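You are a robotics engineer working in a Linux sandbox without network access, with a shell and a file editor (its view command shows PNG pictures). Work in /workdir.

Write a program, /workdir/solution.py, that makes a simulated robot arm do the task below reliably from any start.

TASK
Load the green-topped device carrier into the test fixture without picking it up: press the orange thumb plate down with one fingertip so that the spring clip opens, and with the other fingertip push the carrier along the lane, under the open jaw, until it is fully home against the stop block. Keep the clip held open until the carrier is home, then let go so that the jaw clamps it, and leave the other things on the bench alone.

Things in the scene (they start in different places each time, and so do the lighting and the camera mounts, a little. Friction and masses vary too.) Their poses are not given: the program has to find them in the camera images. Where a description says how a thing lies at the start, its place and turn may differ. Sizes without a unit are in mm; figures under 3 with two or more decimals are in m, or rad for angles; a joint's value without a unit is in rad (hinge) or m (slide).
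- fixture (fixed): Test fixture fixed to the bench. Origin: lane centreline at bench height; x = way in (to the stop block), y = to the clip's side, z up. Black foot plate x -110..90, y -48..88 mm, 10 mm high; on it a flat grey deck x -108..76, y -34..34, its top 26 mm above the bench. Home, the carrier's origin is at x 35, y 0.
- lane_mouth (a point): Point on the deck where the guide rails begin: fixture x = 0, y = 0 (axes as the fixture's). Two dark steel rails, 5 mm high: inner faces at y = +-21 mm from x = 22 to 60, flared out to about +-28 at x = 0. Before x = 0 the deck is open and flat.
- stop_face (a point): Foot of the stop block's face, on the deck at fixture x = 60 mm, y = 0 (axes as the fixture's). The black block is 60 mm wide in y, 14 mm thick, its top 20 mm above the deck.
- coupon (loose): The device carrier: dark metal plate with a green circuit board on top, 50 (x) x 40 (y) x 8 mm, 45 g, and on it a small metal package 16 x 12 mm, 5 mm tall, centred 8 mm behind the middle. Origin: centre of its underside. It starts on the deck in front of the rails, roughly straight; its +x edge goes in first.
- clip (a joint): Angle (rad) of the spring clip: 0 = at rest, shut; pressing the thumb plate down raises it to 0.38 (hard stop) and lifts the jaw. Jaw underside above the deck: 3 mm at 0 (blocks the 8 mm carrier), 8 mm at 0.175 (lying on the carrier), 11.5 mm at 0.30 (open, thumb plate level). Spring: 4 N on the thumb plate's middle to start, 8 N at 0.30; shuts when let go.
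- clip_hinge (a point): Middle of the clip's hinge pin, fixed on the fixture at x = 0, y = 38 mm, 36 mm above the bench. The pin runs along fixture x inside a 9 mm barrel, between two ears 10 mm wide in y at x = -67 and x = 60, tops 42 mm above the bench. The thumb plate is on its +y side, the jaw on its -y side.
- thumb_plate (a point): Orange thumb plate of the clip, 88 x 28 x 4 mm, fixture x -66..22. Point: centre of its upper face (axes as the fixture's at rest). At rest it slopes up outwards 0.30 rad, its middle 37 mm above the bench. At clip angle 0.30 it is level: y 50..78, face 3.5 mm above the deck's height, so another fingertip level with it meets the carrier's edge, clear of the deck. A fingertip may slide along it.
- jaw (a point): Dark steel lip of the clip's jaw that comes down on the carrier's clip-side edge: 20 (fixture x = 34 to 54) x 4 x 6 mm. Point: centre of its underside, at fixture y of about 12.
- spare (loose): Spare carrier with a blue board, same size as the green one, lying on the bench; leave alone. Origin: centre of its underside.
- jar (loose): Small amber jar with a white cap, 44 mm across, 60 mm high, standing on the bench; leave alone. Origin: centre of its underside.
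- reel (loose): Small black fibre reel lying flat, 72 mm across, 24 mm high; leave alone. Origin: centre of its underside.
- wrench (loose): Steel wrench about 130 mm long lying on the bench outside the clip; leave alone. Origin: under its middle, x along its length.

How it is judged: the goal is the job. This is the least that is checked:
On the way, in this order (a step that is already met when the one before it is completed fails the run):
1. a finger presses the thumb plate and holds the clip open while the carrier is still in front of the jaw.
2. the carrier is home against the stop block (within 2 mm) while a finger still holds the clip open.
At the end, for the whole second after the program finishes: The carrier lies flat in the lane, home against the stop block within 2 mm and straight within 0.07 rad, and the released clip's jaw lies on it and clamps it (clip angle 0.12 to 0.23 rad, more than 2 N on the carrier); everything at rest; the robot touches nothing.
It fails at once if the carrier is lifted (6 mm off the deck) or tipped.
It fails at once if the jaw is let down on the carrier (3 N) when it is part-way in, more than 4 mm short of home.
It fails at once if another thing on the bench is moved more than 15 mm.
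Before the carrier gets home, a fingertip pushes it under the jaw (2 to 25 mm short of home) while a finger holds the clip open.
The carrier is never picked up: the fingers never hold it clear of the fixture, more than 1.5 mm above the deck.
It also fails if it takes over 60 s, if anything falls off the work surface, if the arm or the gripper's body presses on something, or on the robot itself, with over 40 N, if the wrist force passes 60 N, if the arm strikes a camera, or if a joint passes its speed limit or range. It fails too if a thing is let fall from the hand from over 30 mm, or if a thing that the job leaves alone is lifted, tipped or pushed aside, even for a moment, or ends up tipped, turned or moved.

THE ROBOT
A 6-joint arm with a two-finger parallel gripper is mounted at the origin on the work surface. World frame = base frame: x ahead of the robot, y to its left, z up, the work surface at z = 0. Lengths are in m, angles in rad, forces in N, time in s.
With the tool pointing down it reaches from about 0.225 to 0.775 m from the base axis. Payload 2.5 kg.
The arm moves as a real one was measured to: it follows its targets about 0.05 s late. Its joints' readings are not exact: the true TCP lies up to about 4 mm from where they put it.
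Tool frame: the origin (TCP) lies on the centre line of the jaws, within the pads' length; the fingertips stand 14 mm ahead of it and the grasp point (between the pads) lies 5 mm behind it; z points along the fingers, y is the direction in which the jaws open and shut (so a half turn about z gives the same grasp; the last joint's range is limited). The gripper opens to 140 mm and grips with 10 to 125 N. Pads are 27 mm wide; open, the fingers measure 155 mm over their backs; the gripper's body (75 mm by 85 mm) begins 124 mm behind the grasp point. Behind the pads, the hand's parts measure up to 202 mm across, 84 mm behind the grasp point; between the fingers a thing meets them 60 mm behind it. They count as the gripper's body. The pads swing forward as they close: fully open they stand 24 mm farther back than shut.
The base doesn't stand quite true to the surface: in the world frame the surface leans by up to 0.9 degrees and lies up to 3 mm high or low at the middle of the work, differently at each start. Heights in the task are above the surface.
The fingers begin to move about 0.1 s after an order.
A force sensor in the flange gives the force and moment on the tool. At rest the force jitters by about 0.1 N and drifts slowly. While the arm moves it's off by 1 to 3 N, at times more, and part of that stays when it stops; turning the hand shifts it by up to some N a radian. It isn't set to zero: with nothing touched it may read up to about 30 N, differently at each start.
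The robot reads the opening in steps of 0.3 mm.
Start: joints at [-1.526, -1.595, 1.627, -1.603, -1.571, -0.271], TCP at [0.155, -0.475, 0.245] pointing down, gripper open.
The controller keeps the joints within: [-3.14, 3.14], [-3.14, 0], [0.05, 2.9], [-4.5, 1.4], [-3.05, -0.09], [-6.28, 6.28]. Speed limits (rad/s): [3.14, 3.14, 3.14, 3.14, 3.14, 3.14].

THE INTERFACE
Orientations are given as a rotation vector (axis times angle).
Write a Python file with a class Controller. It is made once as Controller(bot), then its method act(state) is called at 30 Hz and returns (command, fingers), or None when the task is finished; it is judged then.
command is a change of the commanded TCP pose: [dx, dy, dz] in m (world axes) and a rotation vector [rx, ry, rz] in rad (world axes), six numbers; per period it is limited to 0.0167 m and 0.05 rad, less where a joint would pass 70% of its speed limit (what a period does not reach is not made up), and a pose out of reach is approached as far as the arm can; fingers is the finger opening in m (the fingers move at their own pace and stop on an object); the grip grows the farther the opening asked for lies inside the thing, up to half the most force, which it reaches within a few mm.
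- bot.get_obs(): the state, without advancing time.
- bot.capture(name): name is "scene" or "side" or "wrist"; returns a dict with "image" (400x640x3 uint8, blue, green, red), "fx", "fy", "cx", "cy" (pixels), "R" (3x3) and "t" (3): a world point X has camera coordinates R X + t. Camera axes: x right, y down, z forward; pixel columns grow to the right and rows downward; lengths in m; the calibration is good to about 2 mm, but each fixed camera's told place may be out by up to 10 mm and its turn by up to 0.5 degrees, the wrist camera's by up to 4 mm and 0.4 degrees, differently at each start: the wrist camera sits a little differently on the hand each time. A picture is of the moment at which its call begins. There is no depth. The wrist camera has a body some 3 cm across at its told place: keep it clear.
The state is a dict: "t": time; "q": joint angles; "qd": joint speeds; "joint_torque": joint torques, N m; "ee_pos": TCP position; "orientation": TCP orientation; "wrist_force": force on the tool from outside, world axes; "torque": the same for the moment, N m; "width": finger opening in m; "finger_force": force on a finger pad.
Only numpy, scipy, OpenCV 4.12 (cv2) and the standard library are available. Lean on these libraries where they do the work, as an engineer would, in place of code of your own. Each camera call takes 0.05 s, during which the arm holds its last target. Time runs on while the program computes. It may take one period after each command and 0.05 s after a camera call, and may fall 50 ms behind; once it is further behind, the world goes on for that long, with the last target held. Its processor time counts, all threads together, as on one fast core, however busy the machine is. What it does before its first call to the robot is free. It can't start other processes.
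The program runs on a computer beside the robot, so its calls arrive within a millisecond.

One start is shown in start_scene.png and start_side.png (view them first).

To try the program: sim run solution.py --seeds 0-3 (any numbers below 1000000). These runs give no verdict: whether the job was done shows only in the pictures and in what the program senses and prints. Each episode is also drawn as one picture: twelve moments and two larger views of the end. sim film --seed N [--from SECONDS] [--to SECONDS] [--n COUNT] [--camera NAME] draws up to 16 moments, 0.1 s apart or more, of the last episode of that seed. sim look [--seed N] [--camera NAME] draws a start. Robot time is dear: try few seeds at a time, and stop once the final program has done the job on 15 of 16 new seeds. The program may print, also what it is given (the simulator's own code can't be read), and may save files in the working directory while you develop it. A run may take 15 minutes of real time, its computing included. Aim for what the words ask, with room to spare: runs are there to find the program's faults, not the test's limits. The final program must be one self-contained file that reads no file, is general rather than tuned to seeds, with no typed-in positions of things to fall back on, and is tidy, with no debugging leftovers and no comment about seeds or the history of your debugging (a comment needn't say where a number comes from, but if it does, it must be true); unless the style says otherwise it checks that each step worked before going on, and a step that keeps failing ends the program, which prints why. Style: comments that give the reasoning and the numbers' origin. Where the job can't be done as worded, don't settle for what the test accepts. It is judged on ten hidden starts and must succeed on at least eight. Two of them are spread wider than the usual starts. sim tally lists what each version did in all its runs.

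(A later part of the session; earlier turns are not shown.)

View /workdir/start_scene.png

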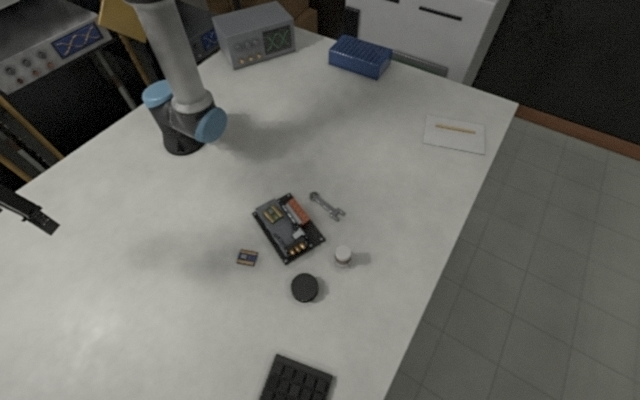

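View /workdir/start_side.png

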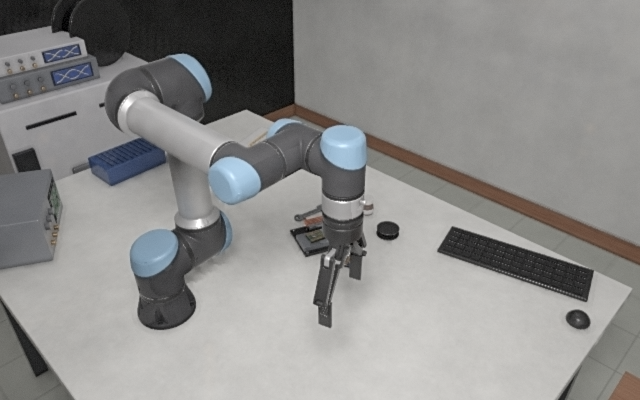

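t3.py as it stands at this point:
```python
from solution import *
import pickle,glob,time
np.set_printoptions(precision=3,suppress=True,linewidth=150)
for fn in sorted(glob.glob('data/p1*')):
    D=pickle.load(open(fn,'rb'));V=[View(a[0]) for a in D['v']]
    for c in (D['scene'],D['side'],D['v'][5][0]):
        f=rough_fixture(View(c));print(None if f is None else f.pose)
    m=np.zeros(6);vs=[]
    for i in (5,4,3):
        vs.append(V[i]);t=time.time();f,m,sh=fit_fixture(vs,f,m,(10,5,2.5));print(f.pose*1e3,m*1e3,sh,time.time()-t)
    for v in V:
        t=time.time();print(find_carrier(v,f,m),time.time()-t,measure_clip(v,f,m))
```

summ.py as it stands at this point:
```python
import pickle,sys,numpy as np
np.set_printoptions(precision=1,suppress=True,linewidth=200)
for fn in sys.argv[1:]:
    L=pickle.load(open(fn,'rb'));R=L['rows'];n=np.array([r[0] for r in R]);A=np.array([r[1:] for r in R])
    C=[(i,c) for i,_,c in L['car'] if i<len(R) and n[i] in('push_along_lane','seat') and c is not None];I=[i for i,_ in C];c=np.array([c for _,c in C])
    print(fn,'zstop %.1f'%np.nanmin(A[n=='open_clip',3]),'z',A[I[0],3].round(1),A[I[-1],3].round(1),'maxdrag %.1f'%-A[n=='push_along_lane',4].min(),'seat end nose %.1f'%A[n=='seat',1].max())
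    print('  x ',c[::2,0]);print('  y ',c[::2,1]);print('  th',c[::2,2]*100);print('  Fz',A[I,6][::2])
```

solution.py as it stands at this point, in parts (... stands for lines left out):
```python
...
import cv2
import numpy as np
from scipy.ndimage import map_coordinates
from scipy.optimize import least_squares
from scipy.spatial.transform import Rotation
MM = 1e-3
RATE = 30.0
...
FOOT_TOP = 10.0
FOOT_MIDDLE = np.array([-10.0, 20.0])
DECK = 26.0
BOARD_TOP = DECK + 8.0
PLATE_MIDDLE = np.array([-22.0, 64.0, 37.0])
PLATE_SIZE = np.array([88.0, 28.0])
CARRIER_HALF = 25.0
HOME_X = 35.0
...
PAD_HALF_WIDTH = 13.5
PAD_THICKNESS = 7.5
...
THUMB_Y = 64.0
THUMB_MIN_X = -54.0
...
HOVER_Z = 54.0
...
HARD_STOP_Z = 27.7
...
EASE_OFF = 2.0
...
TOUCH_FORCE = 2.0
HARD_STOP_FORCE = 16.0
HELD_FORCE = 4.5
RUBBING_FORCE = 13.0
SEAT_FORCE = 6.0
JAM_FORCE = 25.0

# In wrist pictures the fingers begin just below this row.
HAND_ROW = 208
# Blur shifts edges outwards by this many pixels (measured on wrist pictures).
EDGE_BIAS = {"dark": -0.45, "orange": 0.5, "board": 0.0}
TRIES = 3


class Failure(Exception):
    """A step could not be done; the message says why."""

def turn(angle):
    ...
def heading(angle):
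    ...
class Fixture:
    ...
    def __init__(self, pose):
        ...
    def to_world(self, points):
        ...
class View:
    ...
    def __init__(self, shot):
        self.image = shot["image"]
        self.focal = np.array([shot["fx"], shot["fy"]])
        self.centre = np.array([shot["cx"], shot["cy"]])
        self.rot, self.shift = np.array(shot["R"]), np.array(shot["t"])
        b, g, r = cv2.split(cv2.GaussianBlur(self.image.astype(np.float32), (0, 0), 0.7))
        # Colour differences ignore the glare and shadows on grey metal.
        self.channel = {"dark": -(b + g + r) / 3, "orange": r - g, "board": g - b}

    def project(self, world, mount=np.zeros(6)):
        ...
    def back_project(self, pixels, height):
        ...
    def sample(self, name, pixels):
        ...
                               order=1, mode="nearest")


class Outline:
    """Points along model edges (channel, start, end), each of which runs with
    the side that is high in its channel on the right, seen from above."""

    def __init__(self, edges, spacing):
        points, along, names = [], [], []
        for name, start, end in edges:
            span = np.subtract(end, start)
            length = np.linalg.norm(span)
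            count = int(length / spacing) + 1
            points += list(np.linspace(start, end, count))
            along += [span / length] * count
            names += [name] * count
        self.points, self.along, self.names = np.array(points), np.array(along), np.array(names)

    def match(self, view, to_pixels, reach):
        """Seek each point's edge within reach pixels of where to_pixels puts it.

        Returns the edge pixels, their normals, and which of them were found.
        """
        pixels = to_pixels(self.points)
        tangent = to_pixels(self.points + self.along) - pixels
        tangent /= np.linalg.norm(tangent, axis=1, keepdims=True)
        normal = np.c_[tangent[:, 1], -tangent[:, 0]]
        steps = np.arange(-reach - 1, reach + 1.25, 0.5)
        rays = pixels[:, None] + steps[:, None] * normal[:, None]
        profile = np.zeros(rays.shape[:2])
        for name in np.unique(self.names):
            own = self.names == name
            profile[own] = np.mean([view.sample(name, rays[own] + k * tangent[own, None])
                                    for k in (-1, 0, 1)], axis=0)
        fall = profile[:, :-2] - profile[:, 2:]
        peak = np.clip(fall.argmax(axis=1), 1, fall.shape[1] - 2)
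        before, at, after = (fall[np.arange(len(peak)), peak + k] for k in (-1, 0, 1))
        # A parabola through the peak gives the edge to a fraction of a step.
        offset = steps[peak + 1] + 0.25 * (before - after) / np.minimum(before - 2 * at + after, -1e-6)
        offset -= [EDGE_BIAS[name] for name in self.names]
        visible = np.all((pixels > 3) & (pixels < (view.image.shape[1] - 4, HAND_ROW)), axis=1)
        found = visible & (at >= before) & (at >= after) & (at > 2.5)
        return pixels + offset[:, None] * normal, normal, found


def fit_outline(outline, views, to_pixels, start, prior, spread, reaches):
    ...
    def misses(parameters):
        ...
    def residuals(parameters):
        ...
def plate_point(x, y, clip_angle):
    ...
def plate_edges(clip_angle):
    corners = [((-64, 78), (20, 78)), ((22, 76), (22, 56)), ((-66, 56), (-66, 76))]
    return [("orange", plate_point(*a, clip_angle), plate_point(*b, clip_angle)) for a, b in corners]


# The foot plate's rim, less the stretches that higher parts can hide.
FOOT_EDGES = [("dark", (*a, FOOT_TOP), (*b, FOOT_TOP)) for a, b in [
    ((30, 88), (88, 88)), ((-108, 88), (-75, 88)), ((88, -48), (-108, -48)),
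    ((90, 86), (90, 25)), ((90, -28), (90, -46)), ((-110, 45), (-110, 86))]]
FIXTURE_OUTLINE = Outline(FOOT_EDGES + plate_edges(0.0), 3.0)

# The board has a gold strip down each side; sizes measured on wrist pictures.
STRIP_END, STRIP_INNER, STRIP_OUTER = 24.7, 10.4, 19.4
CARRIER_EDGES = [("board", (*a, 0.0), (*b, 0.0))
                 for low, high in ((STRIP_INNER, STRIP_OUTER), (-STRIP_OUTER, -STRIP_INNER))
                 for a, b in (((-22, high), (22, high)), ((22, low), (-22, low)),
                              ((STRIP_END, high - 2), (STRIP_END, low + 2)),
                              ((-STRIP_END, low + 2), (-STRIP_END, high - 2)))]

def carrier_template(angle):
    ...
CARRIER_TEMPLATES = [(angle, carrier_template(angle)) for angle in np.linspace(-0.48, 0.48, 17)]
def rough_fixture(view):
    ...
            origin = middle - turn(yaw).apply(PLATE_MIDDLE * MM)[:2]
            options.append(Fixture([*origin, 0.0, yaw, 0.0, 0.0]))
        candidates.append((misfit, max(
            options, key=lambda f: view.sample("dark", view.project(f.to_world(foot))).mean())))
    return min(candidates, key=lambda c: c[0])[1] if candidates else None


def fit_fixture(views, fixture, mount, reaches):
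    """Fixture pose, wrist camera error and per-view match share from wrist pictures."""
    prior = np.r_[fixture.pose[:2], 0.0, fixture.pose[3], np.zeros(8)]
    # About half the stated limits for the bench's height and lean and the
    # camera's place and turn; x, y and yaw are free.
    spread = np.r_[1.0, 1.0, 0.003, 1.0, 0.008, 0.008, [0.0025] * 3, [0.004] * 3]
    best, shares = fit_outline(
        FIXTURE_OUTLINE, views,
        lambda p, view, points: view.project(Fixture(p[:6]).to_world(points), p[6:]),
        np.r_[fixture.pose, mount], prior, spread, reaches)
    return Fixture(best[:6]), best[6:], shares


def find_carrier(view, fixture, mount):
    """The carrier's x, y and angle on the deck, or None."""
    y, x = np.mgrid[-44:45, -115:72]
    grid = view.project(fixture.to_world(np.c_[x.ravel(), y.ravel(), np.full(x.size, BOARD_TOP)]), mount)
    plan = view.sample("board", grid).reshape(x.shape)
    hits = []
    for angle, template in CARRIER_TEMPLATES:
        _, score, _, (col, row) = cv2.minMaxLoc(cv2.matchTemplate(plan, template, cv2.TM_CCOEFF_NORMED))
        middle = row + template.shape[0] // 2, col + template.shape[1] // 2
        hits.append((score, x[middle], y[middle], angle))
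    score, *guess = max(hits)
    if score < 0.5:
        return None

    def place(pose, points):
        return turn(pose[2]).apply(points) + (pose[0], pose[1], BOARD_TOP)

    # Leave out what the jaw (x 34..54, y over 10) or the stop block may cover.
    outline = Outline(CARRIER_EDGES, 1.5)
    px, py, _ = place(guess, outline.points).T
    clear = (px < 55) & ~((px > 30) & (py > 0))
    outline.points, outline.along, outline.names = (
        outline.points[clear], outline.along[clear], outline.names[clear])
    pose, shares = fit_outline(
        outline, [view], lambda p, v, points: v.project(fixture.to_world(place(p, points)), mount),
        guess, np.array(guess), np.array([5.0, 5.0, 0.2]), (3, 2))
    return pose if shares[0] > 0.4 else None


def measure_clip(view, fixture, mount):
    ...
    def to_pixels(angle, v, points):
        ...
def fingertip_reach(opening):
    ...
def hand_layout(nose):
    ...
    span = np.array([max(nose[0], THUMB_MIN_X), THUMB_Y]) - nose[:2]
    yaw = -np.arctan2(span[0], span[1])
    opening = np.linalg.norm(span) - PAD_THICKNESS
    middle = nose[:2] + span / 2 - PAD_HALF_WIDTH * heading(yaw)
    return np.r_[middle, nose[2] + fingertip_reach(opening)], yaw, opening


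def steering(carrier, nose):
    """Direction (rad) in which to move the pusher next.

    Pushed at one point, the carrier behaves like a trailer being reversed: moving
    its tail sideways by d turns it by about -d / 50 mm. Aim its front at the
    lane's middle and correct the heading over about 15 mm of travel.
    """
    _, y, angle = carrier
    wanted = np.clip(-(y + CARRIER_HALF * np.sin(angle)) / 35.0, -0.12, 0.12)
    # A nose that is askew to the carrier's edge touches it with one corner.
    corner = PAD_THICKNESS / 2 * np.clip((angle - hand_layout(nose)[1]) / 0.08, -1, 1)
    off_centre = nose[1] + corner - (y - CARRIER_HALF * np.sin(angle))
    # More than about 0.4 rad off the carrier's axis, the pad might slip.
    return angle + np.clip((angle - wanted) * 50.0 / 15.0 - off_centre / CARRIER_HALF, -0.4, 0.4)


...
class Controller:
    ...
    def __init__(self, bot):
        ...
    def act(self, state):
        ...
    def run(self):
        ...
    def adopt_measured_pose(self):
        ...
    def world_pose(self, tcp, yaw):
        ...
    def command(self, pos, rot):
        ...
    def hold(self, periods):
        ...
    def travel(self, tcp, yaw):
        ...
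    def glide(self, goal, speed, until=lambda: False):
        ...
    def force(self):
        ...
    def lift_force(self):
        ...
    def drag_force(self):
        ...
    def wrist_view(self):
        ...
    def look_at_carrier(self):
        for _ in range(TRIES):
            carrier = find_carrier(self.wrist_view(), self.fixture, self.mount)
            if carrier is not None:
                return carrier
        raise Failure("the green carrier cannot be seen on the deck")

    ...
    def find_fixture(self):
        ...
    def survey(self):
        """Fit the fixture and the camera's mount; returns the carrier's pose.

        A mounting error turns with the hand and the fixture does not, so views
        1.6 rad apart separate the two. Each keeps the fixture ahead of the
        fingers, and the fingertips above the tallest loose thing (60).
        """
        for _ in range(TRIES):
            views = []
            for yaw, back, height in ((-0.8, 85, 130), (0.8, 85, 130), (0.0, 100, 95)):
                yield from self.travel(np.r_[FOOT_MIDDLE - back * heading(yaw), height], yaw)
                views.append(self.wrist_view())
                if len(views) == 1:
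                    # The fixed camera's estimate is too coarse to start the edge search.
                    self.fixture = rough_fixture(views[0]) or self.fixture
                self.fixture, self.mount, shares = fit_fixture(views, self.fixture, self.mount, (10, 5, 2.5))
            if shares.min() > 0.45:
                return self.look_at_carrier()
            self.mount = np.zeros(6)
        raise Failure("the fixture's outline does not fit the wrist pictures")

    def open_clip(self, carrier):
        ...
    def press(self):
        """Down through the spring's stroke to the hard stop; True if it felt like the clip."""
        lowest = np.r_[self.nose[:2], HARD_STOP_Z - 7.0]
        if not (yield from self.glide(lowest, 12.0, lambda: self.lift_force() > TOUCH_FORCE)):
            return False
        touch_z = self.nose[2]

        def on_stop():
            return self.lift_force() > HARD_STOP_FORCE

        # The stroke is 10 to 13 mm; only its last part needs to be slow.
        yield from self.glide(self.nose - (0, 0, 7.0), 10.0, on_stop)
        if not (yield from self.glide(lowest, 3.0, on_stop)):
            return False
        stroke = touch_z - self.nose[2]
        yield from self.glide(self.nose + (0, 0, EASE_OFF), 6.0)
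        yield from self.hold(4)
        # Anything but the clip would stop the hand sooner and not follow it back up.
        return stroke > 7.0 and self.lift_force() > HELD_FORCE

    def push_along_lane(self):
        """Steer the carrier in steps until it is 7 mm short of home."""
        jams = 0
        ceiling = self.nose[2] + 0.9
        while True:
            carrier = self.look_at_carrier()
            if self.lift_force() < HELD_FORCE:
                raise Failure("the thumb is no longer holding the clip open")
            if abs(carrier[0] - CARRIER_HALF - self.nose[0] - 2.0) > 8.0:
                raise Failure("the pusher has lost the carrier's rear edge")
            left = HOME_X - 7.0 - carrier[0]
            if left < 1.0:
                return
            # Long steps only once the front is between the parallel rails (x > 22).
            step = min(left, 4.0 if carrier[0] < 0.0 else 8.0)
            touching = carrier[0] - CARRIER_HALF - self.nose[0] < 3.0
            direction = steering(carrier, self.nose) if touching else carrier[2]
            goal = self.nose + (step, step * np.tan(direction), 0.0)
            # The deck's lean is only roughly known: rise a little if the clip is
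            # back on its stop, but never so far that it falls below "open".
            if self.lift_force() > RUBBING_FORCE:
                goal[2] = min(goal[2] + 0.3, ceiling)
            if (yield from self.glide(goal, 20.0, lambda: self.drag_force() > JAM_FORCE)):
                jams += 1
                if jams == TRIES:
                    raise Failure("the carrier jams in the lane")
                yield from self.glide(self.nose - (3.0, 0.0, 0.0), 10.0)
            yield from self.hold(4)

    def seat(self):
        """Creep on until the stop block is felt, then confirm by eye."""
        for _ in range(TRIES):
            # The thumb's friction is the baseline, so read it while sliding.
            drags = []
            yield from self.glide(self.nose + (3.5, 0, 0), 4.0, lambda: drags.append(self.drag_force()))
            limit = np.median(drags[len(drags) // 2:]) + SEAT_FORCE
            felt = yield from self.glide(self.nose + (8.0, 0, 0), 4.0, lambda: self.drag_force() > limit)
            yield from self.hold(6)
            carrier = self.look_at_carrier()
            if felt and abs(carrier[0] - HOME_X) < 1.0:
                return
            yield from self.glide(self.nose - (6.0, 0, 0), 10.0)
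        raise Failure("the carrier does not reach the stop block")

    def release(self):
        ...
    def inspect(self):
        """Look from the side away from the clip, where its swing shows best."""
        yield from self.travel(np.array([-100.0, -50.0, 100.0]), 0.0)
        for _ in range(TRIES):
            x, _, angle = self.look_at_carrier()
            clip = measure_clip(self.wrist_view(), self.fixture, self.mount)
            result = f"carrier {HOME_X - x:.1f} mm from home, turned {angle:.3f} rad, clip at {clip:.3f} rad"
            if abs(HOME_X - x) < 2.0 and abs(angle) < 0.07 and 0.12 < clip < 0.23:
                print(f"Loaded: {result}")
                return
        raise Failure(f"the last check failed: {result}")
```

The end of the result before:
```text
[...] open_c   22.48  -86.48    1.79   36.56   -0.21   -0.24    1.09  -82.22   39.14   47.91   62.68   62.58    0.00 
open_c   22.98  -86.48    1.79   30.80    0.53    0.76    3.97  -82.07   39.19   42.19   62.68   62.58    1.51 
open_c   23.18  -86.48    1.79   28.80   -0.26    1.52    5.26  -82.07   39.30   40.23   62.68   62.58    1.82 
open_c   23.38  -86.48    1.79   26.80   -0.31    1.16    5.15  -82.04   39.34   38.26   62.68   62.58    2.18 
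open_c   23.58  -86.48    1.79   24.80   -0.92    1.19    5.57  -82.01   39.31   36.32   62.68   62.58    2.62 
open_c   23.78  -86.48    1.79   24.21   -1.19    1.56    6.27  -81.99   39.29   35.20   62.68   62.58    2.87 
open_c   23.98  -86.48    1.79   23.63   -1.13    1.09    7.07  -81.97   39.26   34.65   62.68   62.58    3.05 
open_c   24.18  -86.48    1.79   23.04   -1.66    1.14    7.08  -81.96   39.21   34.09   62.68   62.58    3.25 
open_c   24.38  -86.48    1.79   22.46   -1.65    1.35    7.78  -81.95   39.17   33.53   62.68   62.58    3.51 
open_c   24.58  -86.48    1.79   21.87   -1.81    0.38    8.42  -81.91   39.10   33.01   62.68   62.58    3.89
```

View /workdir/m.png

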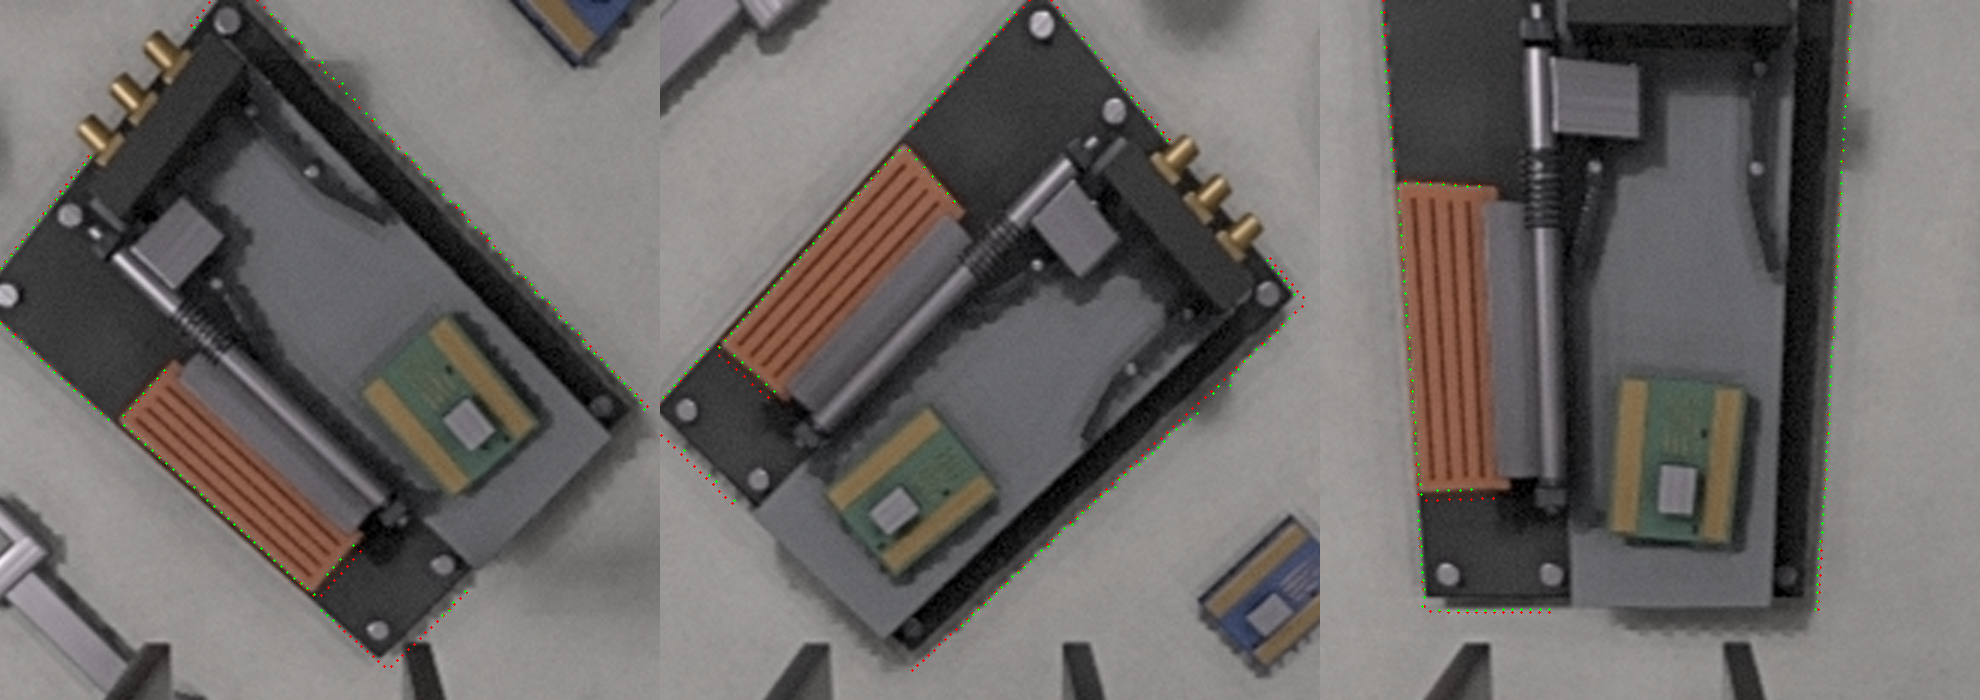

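```bash
cd /workdir; python3 - <<'E'
s=open('solution.py').read()
def rep(a,b):
    global s
    assert s.count(a)==1,a
    s=s.replace(a,b)
rep('''# In wrist pictures the fingers begin just below this row.
HAND_ROW = 208
''','''# In wrist pictures the fingertips begin just below the first row, and the wider
# links behind them just below the second.
FINGERTIP_ROW, KNUCKLE_ROW = 208, 235
''')
rep('''{"dark": -0.45, "orange"''','''{"dark": -0.45, "light": 0.45, "orange"''')
rep('''        self.channel = {"dark": -(b + g + r) / 3, "orange": r - g, "board": g - b}''',
'''        grey = (b + g + r) / 3
        # Colour differences ignore the glare and shadows on grey metal.
        self.channel = {"dark": -grey, "light": grey, "orange": r - g, "board": g - b}''')
rep('''        # Colour differences ignore the glare and shadows on grey metal.
        grey''','''        grey''')
rep('''    def __init__(self, edges, spacing):
''','''    def __init__(self, edges, spacing, last_row=FINGERTIP_ROW):
        self.last_row = last_row
''')
rep("HAND_ROW)), axis=1)","self.last_row)), axis=1)")
rep('''        peak = np.clip(fall.argmax(axis=1), 1, fall.shape[1] - 2)
        before, at, after = (fall[np.arange(len(peak)), peak + k] for k in (-1, 0, 1))
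''','''        # Take the innermost clear edge, not the strongest: a part's shadow lies outside it.
        inner = fall[:, 1:-1]
        clear = ((inner >= fall[:, :-2]) & (inner >= fall[:, 2:]) & (inner > 2.5)
                 & (inner > 0.35 * fall.max(axis=1, keepdims=True)))
        peak = clear.argmax(axis=1) + 1
        before, at, after = (fall[np.arange(len(peak)), peak + k] for k in (-1, 0, 1))
''')
rep('''        found = visible & (at >= before) & (at >= after) & (at > 2.5)
        return pixels + offset[:, None] * normal, normal, found''','''        return pixels + offset[:, None] * normal, normal, visible & clear.any(axis=1)''')
rep('''FIXTURE_OUTLINE = Outline(FOOT_EDGES + plate_edges(0.0), 3.0)
''','''DECK_EDGE = ("light", (-5, -34, DECK), (-100, -34, DECK))
PLATE_OUTLINE = Outline(plate_edges(0.0), 2.0)
FIXTURE_OUTLINE = Outline(FOOT_EDGES + [DECK_EDGE] + plate_edges(0.0), 3.0)
''')
rep("def fit_fixture(views, fixture, mount, reaches):","def fit_fixture(views, fixture, mount):")
rep('''    best, shares = fit_outline(
        FIXTURE_OUTLINE, views,
        lambda p, view, points: view.project(Fixture(p[:6]).to_world(points), p[6:]),
        np.r_[fixture.pose, mount], prior, spread, reaches)
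''','''    best = np.r_[fixture.pose, mount]
    # Shadows cannot mimic the orange plate, so it goes first, with a wide search;
    # the grey edges, which they can mimic, are then sought only close by.
    for outline, reaches in ((PLATE_OUTLINE, (12, 4)), (FIXTURE_OUTLINE, (2.5, 2))):
        best, shares = fit_outline(
            outline, views,
            lambda p, view, points: view.project(Fixture(p[:6]).to_world(points), p[6:]),
            best, prior, spread, reaches)
''')
rep("self.mount, (10, 5, 2.5))","self.mount)")
rep("Outline(CARRIER_EDGES, 1.5)","Outline(CARRIER_EDGES, 1.5, KNUCKLE_ROW)")
rep("/ 35.0, -0.12, 0.12)","/ 35.0, -0.08, 0.08)")
rep("HARD_STOP_Z - 7.0]","HARD_STOP_Z - 10.0]")
open('solution.py','w').write(s)
E
cat > replay.py <<'E'
from solution import *
import pickle,glob,sys
np.set_printoptions(precision=2,suppress=True,linewidth=170)
for fn in sys.argv[1:] or sorted(glob.glob('data/r_*')):
    L=pickle.load(open(fn,'rb'));V=[View(s[2]) for s in L['shots'] if s[0]=='wrist']
    f=rough_fixture(V[0]);m=np.zeros(6)
    for k in (1,2,3): f,m,sh=fit_fixture(V[:k],f,m)
    print(fn,f.pose*1e3,m*1e3,sh);print('      old        ',L['fits'][-1][0]*1e3)
    O=FIXTURE_OUTLINE;K=np.r_[0,np.cumsum(np.linalg.norm(np.diff(O.points,axis=0),axis=1)>3.9)]
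    E=[]
    for v in V[:3]:
        tp=lambda q:v.project(f.to_world(q),m);e,n,ok=O.match(v,tp,2);d=((e-tp(O.points))*n).sum(1);d[~ok]=np.nan;E.append(d)
    E=np.array(E);print('   edges',np.array([np.nanmedian(E[:,K==k]) for k in range(K.max()+1)]))
    print('   carrier',[find_carrier(V[i],f,m) for i in (3,4,-4,-3,-2)],'clip %.3f'%measure_clip(V[-1],f,m))
E
python3 replay.py; python3 t3.py 2>&1 | tail -1
```

```text
data/r_533_14.pkl [533.29  14.41  -0.48 406.5  -13.9    7.86] [-2.35  2.96  1.4  -0.24 -1.81  0.59] [0.91 0.9  0.83]
      old         [533.33  14.42  -0.46 407.03  -9.86  10.79]
   edges [ 0.01  0.05  0.1   0.23 -0.21  0.16 -0.28 -0.09 -0.13]
   carrier [array([-50.34,  -0.89,  -0.02]), array([-50.44,  -1.04,  -0.02]), array([35.49, -1.21,  0.03]), array([35.77, -1.11,  0.02]), array([34.41, -0.68,  0.02])] clip 0.181
data/r_598_-10.pkl [ 598.03   -9.79   -4.03 -195.13    1.27    4.23] [ 1.32 -1.7   0.93  0.19  0.55  0.78] [0.91 0.91 0.81]
      old         [ 598.05   -9.81   -3.97 -195.01    2.37    4.06]
   edges [-0.04  0.02  0.02  0.15 -0.29  0.08 -0.07 -0.03 -0.03]
   carrier [array([-58.31,  -1.25,  -0.11]), array([-58.5 ,  -1.19,  -0.12]), array([29.56, -1.27,  0.01]), array([35.56, -1.14,  0.01]), array([35.08, -1.32,  0.01])] clip 0.184
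data/r_605_-25.pkl [606.48 -22.33  -1.62  75.52  -7.11 -12.13] [ 0.46  0.44  1.74 -2.04 -2.59  0.9 ] [0.9  0.93 0.77]
      old         [605.12 -24.66   4.06  80.71 -25.47  -0.13]
   edges [ 0.02 -0.12  0.04  0.14 -0.17  0.51 -0.06 -0.01 -0.19]
   carrier [array([-57.18,  -0.96,  -0.08]), array([-57.43,  -1.  ,  -0.09]), array([-57.18,  -0.96,  -0.08]), array([-57.43,  -1.  ,  -0.09]), array([-57.46,  -0.99,  -0.08])] clip 0.027
data/r_610_-155.pkl [ 610.17 -155.32   -2.56 -369.81   -5.46    3.68] [ 0.66  3.03  3.98 -0.98  2.79  0.35] [0.9  0.92 0.83]
      old         [ 610.18 -155.32   -2.53 -369.56   -5.14    3.9 ]
   edges [-0.09 -0.14 -0.02  0.18 -0.26  0.1  -0.02  0.04  0.06]
   carrier [array([-41.92,   1.47,  -0.11]), array([-42.15,   1.47,  -0.11]), array([28.15, -1.31,  0.01]), array([35.44, -1.2 ,  0.01]), array([35.46, -1.26,  0.  ])] clip 0.178
data/r_643_-95.pkl [ 643.04  -94.69   -0.02 -433.24   -4.37    9.43] [ 1.4   3.8   0.53 -0.27 -3.24 -0.97] [0.89 0.92 0.83]
      old         [ 642.97  -94.73   -0.   -432.6    -2.11   11.34]
   edges [-0.02  0.01  0.08  0.21 -0.25  0.1  -0.14 -0.04 -0.04]
   carrier [array([-35.47,   2.79,   0.05]), array([-35.6 ,   2.44,   0.05]), array([28.64, -0.18, -0.  ]), array([35.83, -0.08,  0.01]), array([34.85,  0.35,  0.  ])] clip 0.185
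TypeError: fit_fixture() takes 3 positional arguments but 4 were given
```

```bash
cd /workdir; cat > cmp.py <<'E'
from solution import *
import pickle,glob,sys
rows=[]
for fn in ['data/r_533_14.pkl','data/r_610_-155.pkl']:
    L=pickle.load(open(fn,'rb'));V=[View(s[2]) for s in L['shots'] if s[0]=='wrist']
    f=rough_fixture(V[0]);m=np.zeros(6)
    for k in (1,2,3): f,m,sh=fit_fixture(V[:k],f,m)
    o=[]
    for v in (V[-3],V[-2]):
        xs,ys=np.meshgrid(np.arange(-10,80,.1),np.arange(35,-35,-.1))
        uv=v.project(f.to_world(np.c_[xs.ravel(),ys.ravel(),np.full(xs.size,33)]),m).reshape(*xs.shape,2).astype(np.float32)
        r=cv2.convertScaleAbs(cv2.remap(v.image,uv,None,cv2.INTER_CUBIC),alpha=1.6)
        for x in (200,700): r[::6,x]=(0,0,255)
        o.append(r)
    rows.append(np.hstack(o))
cv2.imwrite('m.png',np.vstack(rows))
for fn in sorted(glob.glob('data/r_*')):
    L=pickle.load(open(fn,'rb'));V=[View(s[2]) for s in L['shots'] if s[0]=='wrist']
    f=rough_fixture(V[0]);m=np.zeros(6)
    for k in (1,2,3): f,m,sh=fit_fixture(V[:k],f,m)
    O=Outline(CARRIER_EDGES,1.5,235);K=np.repeat(np.arange(8),[30,30,4,4]*2)
    for v in V[3:5]:
        p=find_carrier(v,f,m);tp=lambda q:v.project(f.to_world(turn(p[2]).apply(q)+(p[0],p[1],34)),m)
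        e,n,ok=O.match(v,tp,2);d=((e-tp(O.points))*n).sum(1);print(np.round([np.median(d[ok&(K==k)]) for k in range(8)],2))
E
python3 cmp.py
```

View /workdir/m.png

```text
[-0.42 -0.21 -0.4  -0.33 -0.24 -0.28 -0.33 -0.52]
[-0.75 -0.44 -0.6  -0.29 -0.15 -0.24 -0.29 -0.68]
[-0.16  0.02 -0.42 -0.34 -0.13 -0.3  -0.13 -0.29]
[-0.42 -0.04 -0.48 -0.24 -0.06 -0.26 -0.24 -0.79]
[-0.48 -0.13 -0.36 -0.29 -0.22 -0.43 -0.17 -0.28]
[-0.48 -0.2  -0.33 -0.17 -0.33 -0.6  -0.22 -0.46]
[-0.42 -0.05 -0.53 -0.34  0.03 -0.24 -0.2  -0.4 ]
[-0.62 -0.04 -0.44 -0.46  0.11 -0.32 -0.19 -0.54]
[-0.41  0.02 -0.32 -0.3  -0.09 -0.59 -0.29 -0.59]
[-0.58  0.06 -0.39 -0.31  0.06 -0.74 -0.39 -0.78]
```

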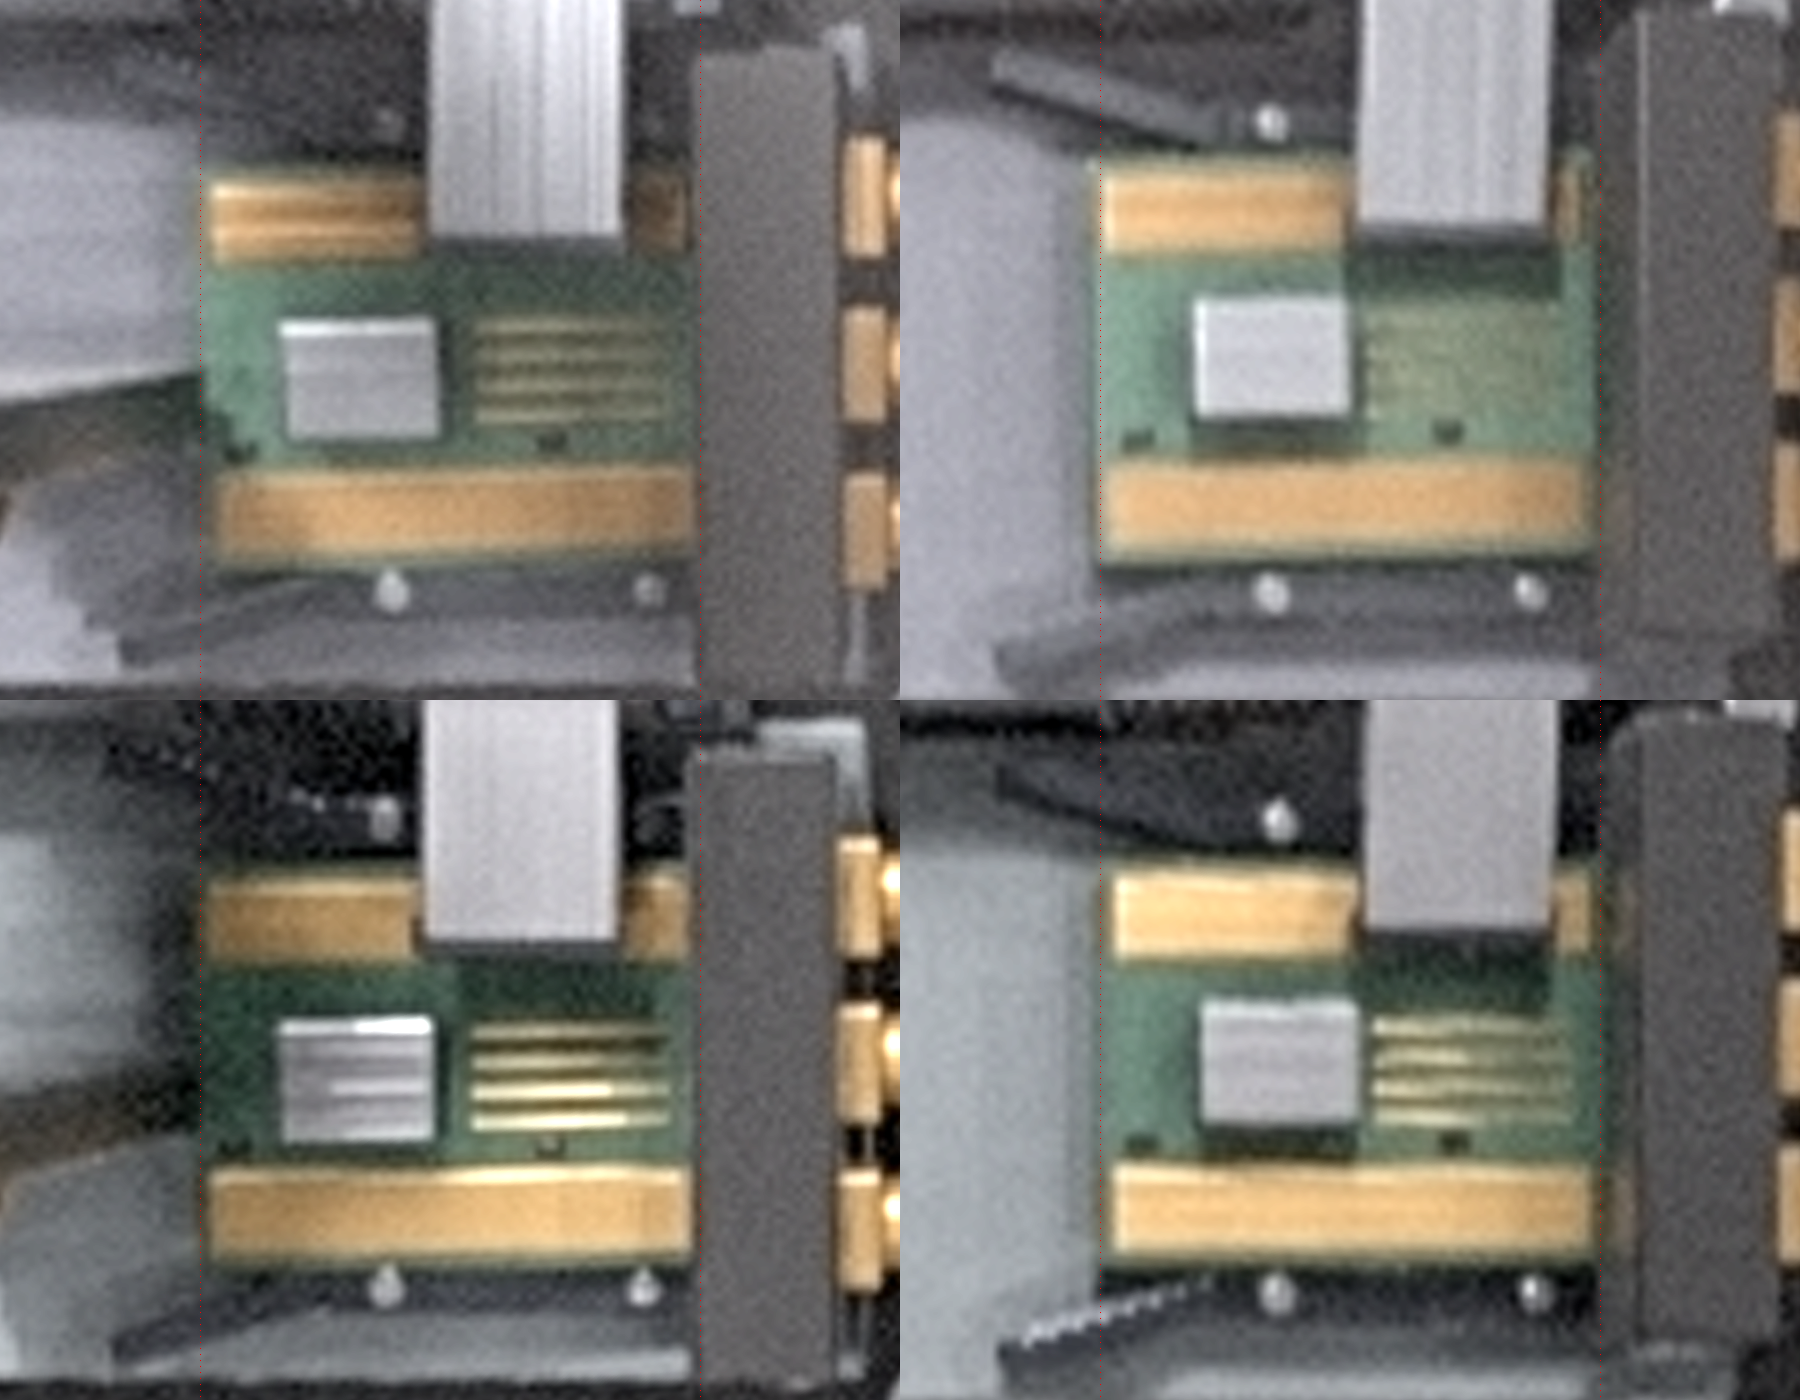

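```bash
cd /workdir; python3 - <<'E'
s=open('solution.py').read()
def rep(a,b):
    global s
    assert s.count(a)==1,a
    s=s.replace(a,b)
rep("24.7, 10.4, 19.4","24.35, 10.6, 19.1")
rep('''def find_carrier(view''','''def register_fixture(view, fixture, mount):
    """The fixture shifted in x and y to suit one picture, whatever the clip's angle.

    The arm's errors change with its pose; this takes them out of that picture.
    """
    def shifted(shift):
        return Fixture(fixture.pose + np.r_[shift, np.zeros(4)])

    shift, _ = fit_outline(
        RIGID_OUTLINE, [view], lambda p, v, points: v.project(shifted(p).to_world(points), mount),
        np.zeros(2), np.zeros(2), np.full(2, MM), (2.5, 2))
    return shifted(shift)


def find_carrier(view''')
rep('''PLATE_OUTLINE = Outline''','''RIGID_OUTLINE = Outline(FOOT_EDGES + [DECK_EDGE], 3.0)
PLATE_OUTLINE = Outline''')
rep('''np.array([-100.0, -50.0, 100.0]), 0.0)
''','''np.array([-80.0, -25.0, 110.0]), 0.0)
        self.fixture = register_fixture(self.wrist_view(), self.fixture, self.mount)
''')
rep("if shares.min() > 0.45:","# A sound fit matches 0.8 to 0.9 of the outline; the rest is out of sight.\n            if shares.min() > 0.65:")
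open('solution.py','w').write(s)
E
python3 replay.py | grep -v old | cut -c1-220; cat solution.py dbg_tail.py > dbg.py; sim run dbg.py --seeds 3-4;sim run dbg.py --seeds 6-7; python3 summ.py $(ls -tr data/r_*|tail -4)
```

```text
data/r_533_14.pkl [533.29  14.41  -0.48 406.5  -13.9    7.86] [-2.35  2.96  1.4  -0.24 -1.81  0.59] [0.91 0.9  0.83]
   edges [ 0.01  0.05  0.1   0.23 -0.21  0.16 -0.28 -0.09 -0.13]
   carrier [array([-50.36,  -0.92,  -0.02]), array([-50.39,  -1.09,  -0.02]), array([35.14, -1.28,  0.03]), array([35.44, -1.17,  0.02]), array([34.09, -0.72,  0.02])] clip 0.181
data/r_598_-10.pkl [ 598.03   -9.79   -4.03 -195.13    1.27    4.23] [ 1.32 -1.7   0.93  0.19  0.55  0.78] [0.91 0.91 0.81]
   edges [-0.04  0.02  0.02  0.15 -0.29  0.08 -0.07 -0.03 -0.03]
   carrier [array([-58.29,  -1.24,  -0.11]), array([-58.42,  -1.23,  -0.11]), array([29.44, -1.3 ,  0.01]), array([35.21, -1.22,  0.  ]), array([34.76, -1.35,  0.  ])] clip 0.184
data/r_605_-25.pkl [606.48 -22.33  -1.62  75.52  -7.11 -12.13] [ 0.46  0.44  1.74 -2.04 -2.59  0.9 ] [0.9  0.93 0.77]
   edges [ 0.02 -0.12  0.04  0.14 -0.17  0.51 -0.06 -0.01 -0.19]
   carrier [array([-57.15,  -0.99,  -0.08]), array([-57.39,  -1.  ,  -0.08]), array([-57.15,  -0.99,  -0.08]), array([-57.39,  -1.  ,  -0.08]), array([-57.4 ,  -1.01,  -0.08])] clip 0.027
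data/r_610_-155.pkl [ 610.17 -155.32   -2.56 -369.81   -5.46    3.68] [ 0.66  3.03  3.98 -0.98  2.79  0.35] [0.9  0.92 0.83]
   edges [-0.09 -0.14 -0.02  0.18 -0.26  0.1  -0.02  0.04  0.06]
   carrier [array([-41.91,   1.43,  -0.11]), array([-42.09,   1.41,  -0.11]), array([27.93, -1.42,  0.01]), array([35.11, -1.26,  0.02]), array([35.1 , -1.32,  0.  ])] clip 0.178
data/r_643_-95.pkl [ 643.04  -94.69   -0.02 -433.24   -4.37    9.43] [ 1.4   3.8   0.53 -0.27 -3.24 -0.97] [0.89 0.92 0.83]
   edges [-0.02  0.01  0.08  0.21 -0.25  0.1  -0.14 -0.04 -0.04]
   carrier [array([-35.4 ,   2.81,   0.05]), array([-35.49,   2.46,   0.05]), array([28.48, -0.23,  0.  ]), array([35.49, -0.13,  0.  ]), array([34.5 ,  0.34,  0.  ])] clip 0.185
seed 3: ran (27.83 s)
  peaks (forces smoothed over 0.04 s; joint_speed as a share of its limit): {'wrist_N': 21.54, 'joint_speed': 0.43}
  printed:
    Loaded: carrier 0.5 mm from home, turned 0.018 rad, clip at 0.169 rad
    data/r_606_-23.pkl [606.46 -22.3   -1.63  76.    -6.92 -11.46] [ 0.82  0.66  1.85 -1.24 -3.7   0.94] [0.9  0.92 0.78] 3
    start [-57.13  -0.94  -0.08] misses 0
seed 4: ran (25.67 s)
  peaks (forces smoothed over 0.04 s; joint_speed as a share of its limit): {'wrist_N': 19.36, 'joint_speed': 0.42}
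  printed:
    Loaded: carrier 0.5 mm from home, turned 0.029 rad, clip at 0.169 rad
    data/r_631_24.pkl [ 631.35   24.03   -2.17 -373.    -10.82   12.94] [-0.09  0.16  1.44 -1.88 -0.22 -0.14] [0.91 0.92 0.82] 3
    start [-41.73  -1.31  -0.08] misses 0
seed 3 drawn, picture: /workdir/pics/film_12_3.png
seed 4 drawn, picture: /workdir/pics/film_12_4.png
2 run
seed 6: ran (24.45 s)
  peaks (forces smoothed over 0.04 s; joint_speed as a share of its limit): {'wrist_N': 19.35, 'joint_speed': 0.43}
  printed:
    Loaded: carrier 0.2 mm from home, turned -0.008 rad, clip at 0.164 rad
    data/r_610_-94.pkl [ 609.9   -93.7     0.99 -109.3    -7.71   12.  ] [ 1.3   1.24 -0.45 -2.96 -1.67  0.95] [0.89 0.92 0.82] 3
    start [-30.94  -1.34   0.15] misses 0
seed 7: ran (27.43 s)
  peaks (forces smoothed over 0.04 s; joint_speed as a share of its limit): {'wrist_N': 22.09, 'joint_speed': 0.43}
  printed:
    Loaded: carrier -0.4 mm from home, turned 0.004 rad, clip at 0.169 rad
    data/r_628_86.pkl [ 628.73   86.35    0.49 -241.88    0.13   -2.88] [-0.6   1.13 -0.09 -4.35 -0.81  0.54] [0.9  0.92 0.82] 3
    start [-50.82   2.68   0.08] misses 0
seed 6 drawn, picture: /workdir/pics/film_14_6.png
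seed 7 drawn, picture: /workdir/pics/film_14_7.png
2 run
data/r_631_24.pkl zstop 29.6 z 31.6 31.6 maxdrag 7.8 seat end nose 10.8
  x  [-41.9 -38.6 -30.8 -23.7 -15.6  -7.7   0.3  16.3  28.1]
  y  [-1.7 -2.7 -4.1 -4.4 -4.5 -4.4 -3.8 -2.5 -2. ]
  th [-7.6 -4.8  2.   4.7  6.   7.1  8.1  5.2  3.4]
  Fz [10.2  9.1  8.9  9.8  9.2  9.6  9.5  9.5  9.6]
data/r_606_-23.pkl zstop 24.6 z 26.6 26.6 maxdrag 9.3 seat end nose 11.3
  x  [-57.3 -53.4 -45.6 -38.  -30.4 -23.2 -15.2  -7.2   0.8  16.7  28. ]
  y  [-1.  -2.  -3.5 -4.  -4.  -3.7 -3.2 -2.9 -2.6 -2.  -1.7]
  th [-8.  -4.7  2.3  5.5  6.5  7.3  6.4  5.1  4.5  3.7  2.1]
  Fz [8.4 8.3 8.1 7.9 8.6 9.4 9.7 9.7 9.7 9.6 9.8]
data/r_610_-94.pkl zstop 26.1 z 28.1 28.1 maxdrag 7.8 seat end nose 11.1
  x  [-31.  -28.5 -20.8 -12.8  -4.7   3.3  19.3]
  y  [-1.5 -0.8  0.4  1.   1.4  0.9  0.1]
  th [14.7 10.5  2.4  0.1 -2.6 -4.1 -2.1]
  Fz [9.  9.2 8.4 9.2 9.  8.8 9.1]
data/r_628_86.pkl zstop 27.2 z 29.2 29.2 maxdrag 9.9 seat end nose 11.5
  x  [-50.9 -46.9 -39.3 -31.7 -24.4 -16.4  -8.3  -0.2  11.7  27.4]
  y  [ 2.6  3.4  4.   3.7  4.7  6.   5.   2.9  0.7 -0.2]
  th [  7.8   1.7  -4.4  -6.   -6.1  -7.2 -13.9 -13.   -6.7  -1.9]
  Fz [9.  8.2 7.3 7.4 8.5 8.8 8.9 9.6 9.2 9.4]
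```

```bash
cd /workdir; python3 - <<'E'
s=open('solution.py').read()
def rep(a,b):
    global s
    assert s.count(a)==1,a
    s=s.replace(a,b)
rep('''            # Long steps only''','''            yield from self.centre_pusher(carrier)
            # Long steps only''')
rep('''    def seat(self):''','''    def centre_pusher(self, carrier):
        """With the hand square, keep the nose on the middle of the carrier's rear edge.

        There its flat face straightens the carrier; off-centre it makes it crab.
        """
        miss = tail_y(carrier) - self.nose[1]
        if self.nose[0] > THUMB_MIN_X - 4.0 and abs(miss) > 2.0:
            # Part from the carrier first, so that it is not dragged along.
            yield from self.glide(self.nose - (2.0, 0, 0), 15.0)
            yield from self.glide(self.nose + (0, miss, 0), 15.0)
            yield from self.glide(self.nose + (2.0, 0, 0), 15.0)

    def seat(self):''')
rep('''def steering(carrier''','''def tail_y(carrier):
    """The y of the middle of the carrier's rear edge."""
    return carrier[1] - CARRIER_HALF * np.sin(carrier[2])


def steering(carrier''')
rep("corner - (y - CARRIER_HALF * np.sin(angle))","corner - tail_y(carrier)")
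open('solution.py','w').write(s)
E
cat solution.py dbg_tail.py > dbg.py; sim run dbg.py --seeds 7-10; python3 summ.py $(ls -tr data/r_*|tail -4)
```

```text
seed 7: ran (27.83 s)
  peaks (forces smoothed over 0.04 s; joint_speed as a share of its limit): {'wrist_N': 19.88, 'joint_speed': 0.43}
  printed:
    Loaded: carrier -0.8 mm from home, turned -0.001 rad, clip at 0.169 rad
    data/r_628_86.pkl [ 628.73   86.35    0.49 -241.88    0.13   -2.88] [-0.6   1.13 -0.09 -4.35 -0.81  0.54] [0.9  0.92 0.82] 3
    start [-50.82   2.68   0.08] misses 0
seed 8: ran (25.63 s)
  peaks (forces smoothed over 0.04 s; joint_speed as a share of its limit): {'wrist_N': 20.01, 'joint_speed': 0.43}
  printed:
    Loaded: carrier -0.0 mm from home, turned 0.003 rad, clip at 0.169 rad
    data/r_545_132.pkl [545.08 132.76  -1.16 256.06  -7.67   2.23] [-0.94  1.46  1.2  -2.33  2.21 -0.08] [0.87 0.92 0.82] 3
    start [-33.86  -1.09  -0.03] misses 0
seed 9: ran (27.82 s)
  peaks (forces smoothed over 0.04 s; joint_speed as a share of its limit): {'wrist_N': 19.26, 'joint_speed': 0.42}
  printed:
    Loaded: carrier 0.3 mm from home, turned 0.011 rad, clip at 0.167 rad
    data/r_632_37.pkl [632.35  37.83  -1.61 250.46 -19.05   5.73] [1.42 0.84 1.5  2.15 1.49 0.25] [0.9  0.92 0.81] 3
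    start [-52.99  -2.14   0.09] misses 0
seed 10: ran (25.98 s)
  peaks (forces smoothed over 0.04 s; joint_speed as a share of its limit): {'wrist_N': 19.74, 'joint_speed': 0.43}
  printed:
    Loaded: carrier 0.6 mm from home, turned 0.031 rad, clip at 0.170 rad
    data/r_543_-143.pkl [ 543.33 -142.87   -1.39 -313.16   -8.12   12.54] [-2.18  3.08  2.39 -0.48 -3.02  0.59] [0.9  0.92 0.83] 3
    start [-44.49  -3.3    0.08] misses 0
seed 7 drawn, picture: /workdir/pics/film_18_7.png
seed 8 drawn, picture: /workdir/pics/film_18_8.png
seed 9 drawn, picture: /workdir/pics/film_18_9.png
seed 10 drawn, picture: /workdir/pics/film_18_10.png
4 run
data/r_628_86.pkl zstop 27.2 z 29.2 29.2 maxdrag 10.5 seat end nose 11.2
  x  [-50.9 -46.9 -39.3 -31.7 -24.7 -16.6  -8.6  -0.6  11.5  27.3]
  y  [ 2.6  3.4  4.   3.7  3.9  4.4  4.2  2.4  0.5 -0.2]
  th [  7.8   1.7  -4.4  -6.   -5.4  -6.5  -9.8 -10.4  -4.9   0.4]
  Fz [9.  8.2 7.3 7.4 8.6 8.5 8.8 9.4 9.2 9.5]
data/r_543_-143.pkl zstop 28.4 z 30.4 30.4 maxdrag 7.9 seat end nose 10.9
  x  [-44.6 -41.2 -33.5 -26.3 -18.4 -10.4  -2.4   9.8  25.7]
  y  [-3.4 -3.2 -2.8 -2.9 -3.4 -4.2 -4.  -2.8 -1.7]
  th [8.3 6.6 4.9 4.9 4.5 5.5 9.3 8.3 4.4]
  Fz [ 8.4  8.1  7.8  9.2  9.3  9.7 10.2  8.9  9.3]
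data/r_545_132.pkl zstop 26.4 z 28.4 28.4 maxdrag 7.9 seat end nose 11.5
  x  [-34.  -31.6 -24.4 -16.3  -8.3  -0.3  11.8  27.7]
  y  [-1.1 -1.7 -2.5 -3.4 -4.  -3.1 -1.8 -1. ]
  th [-2.9 -0.8  1.1  2.6  5.   9.   6.1  1.7]
  Fz [8.9 8.  8.4 9.2 9.8 9.2 8.5 9. ]
data/r_632_37.pkl zstop 25.6 z 27.6 27.6 maxdrag 9.5 seat end nose 11.3
  x  [-53.3 -49.9 -42.1 -34.5 -27.3 -19.4 -11.3  -3.4   8.8  24.6]
  y  [-2.2 -1.6 -1.2 -1.3 -1.6 -2.3 -3.  -3.2 -2.5 -1.5]
  th [9.1 5.5 2.5 2.  2.  2.3 3.1 6.6 7.2 3.7]
  Fz [8.6 7.8 7.8 7.9 8.8 9.2 9.8 9.1 9.2 9.7]
```

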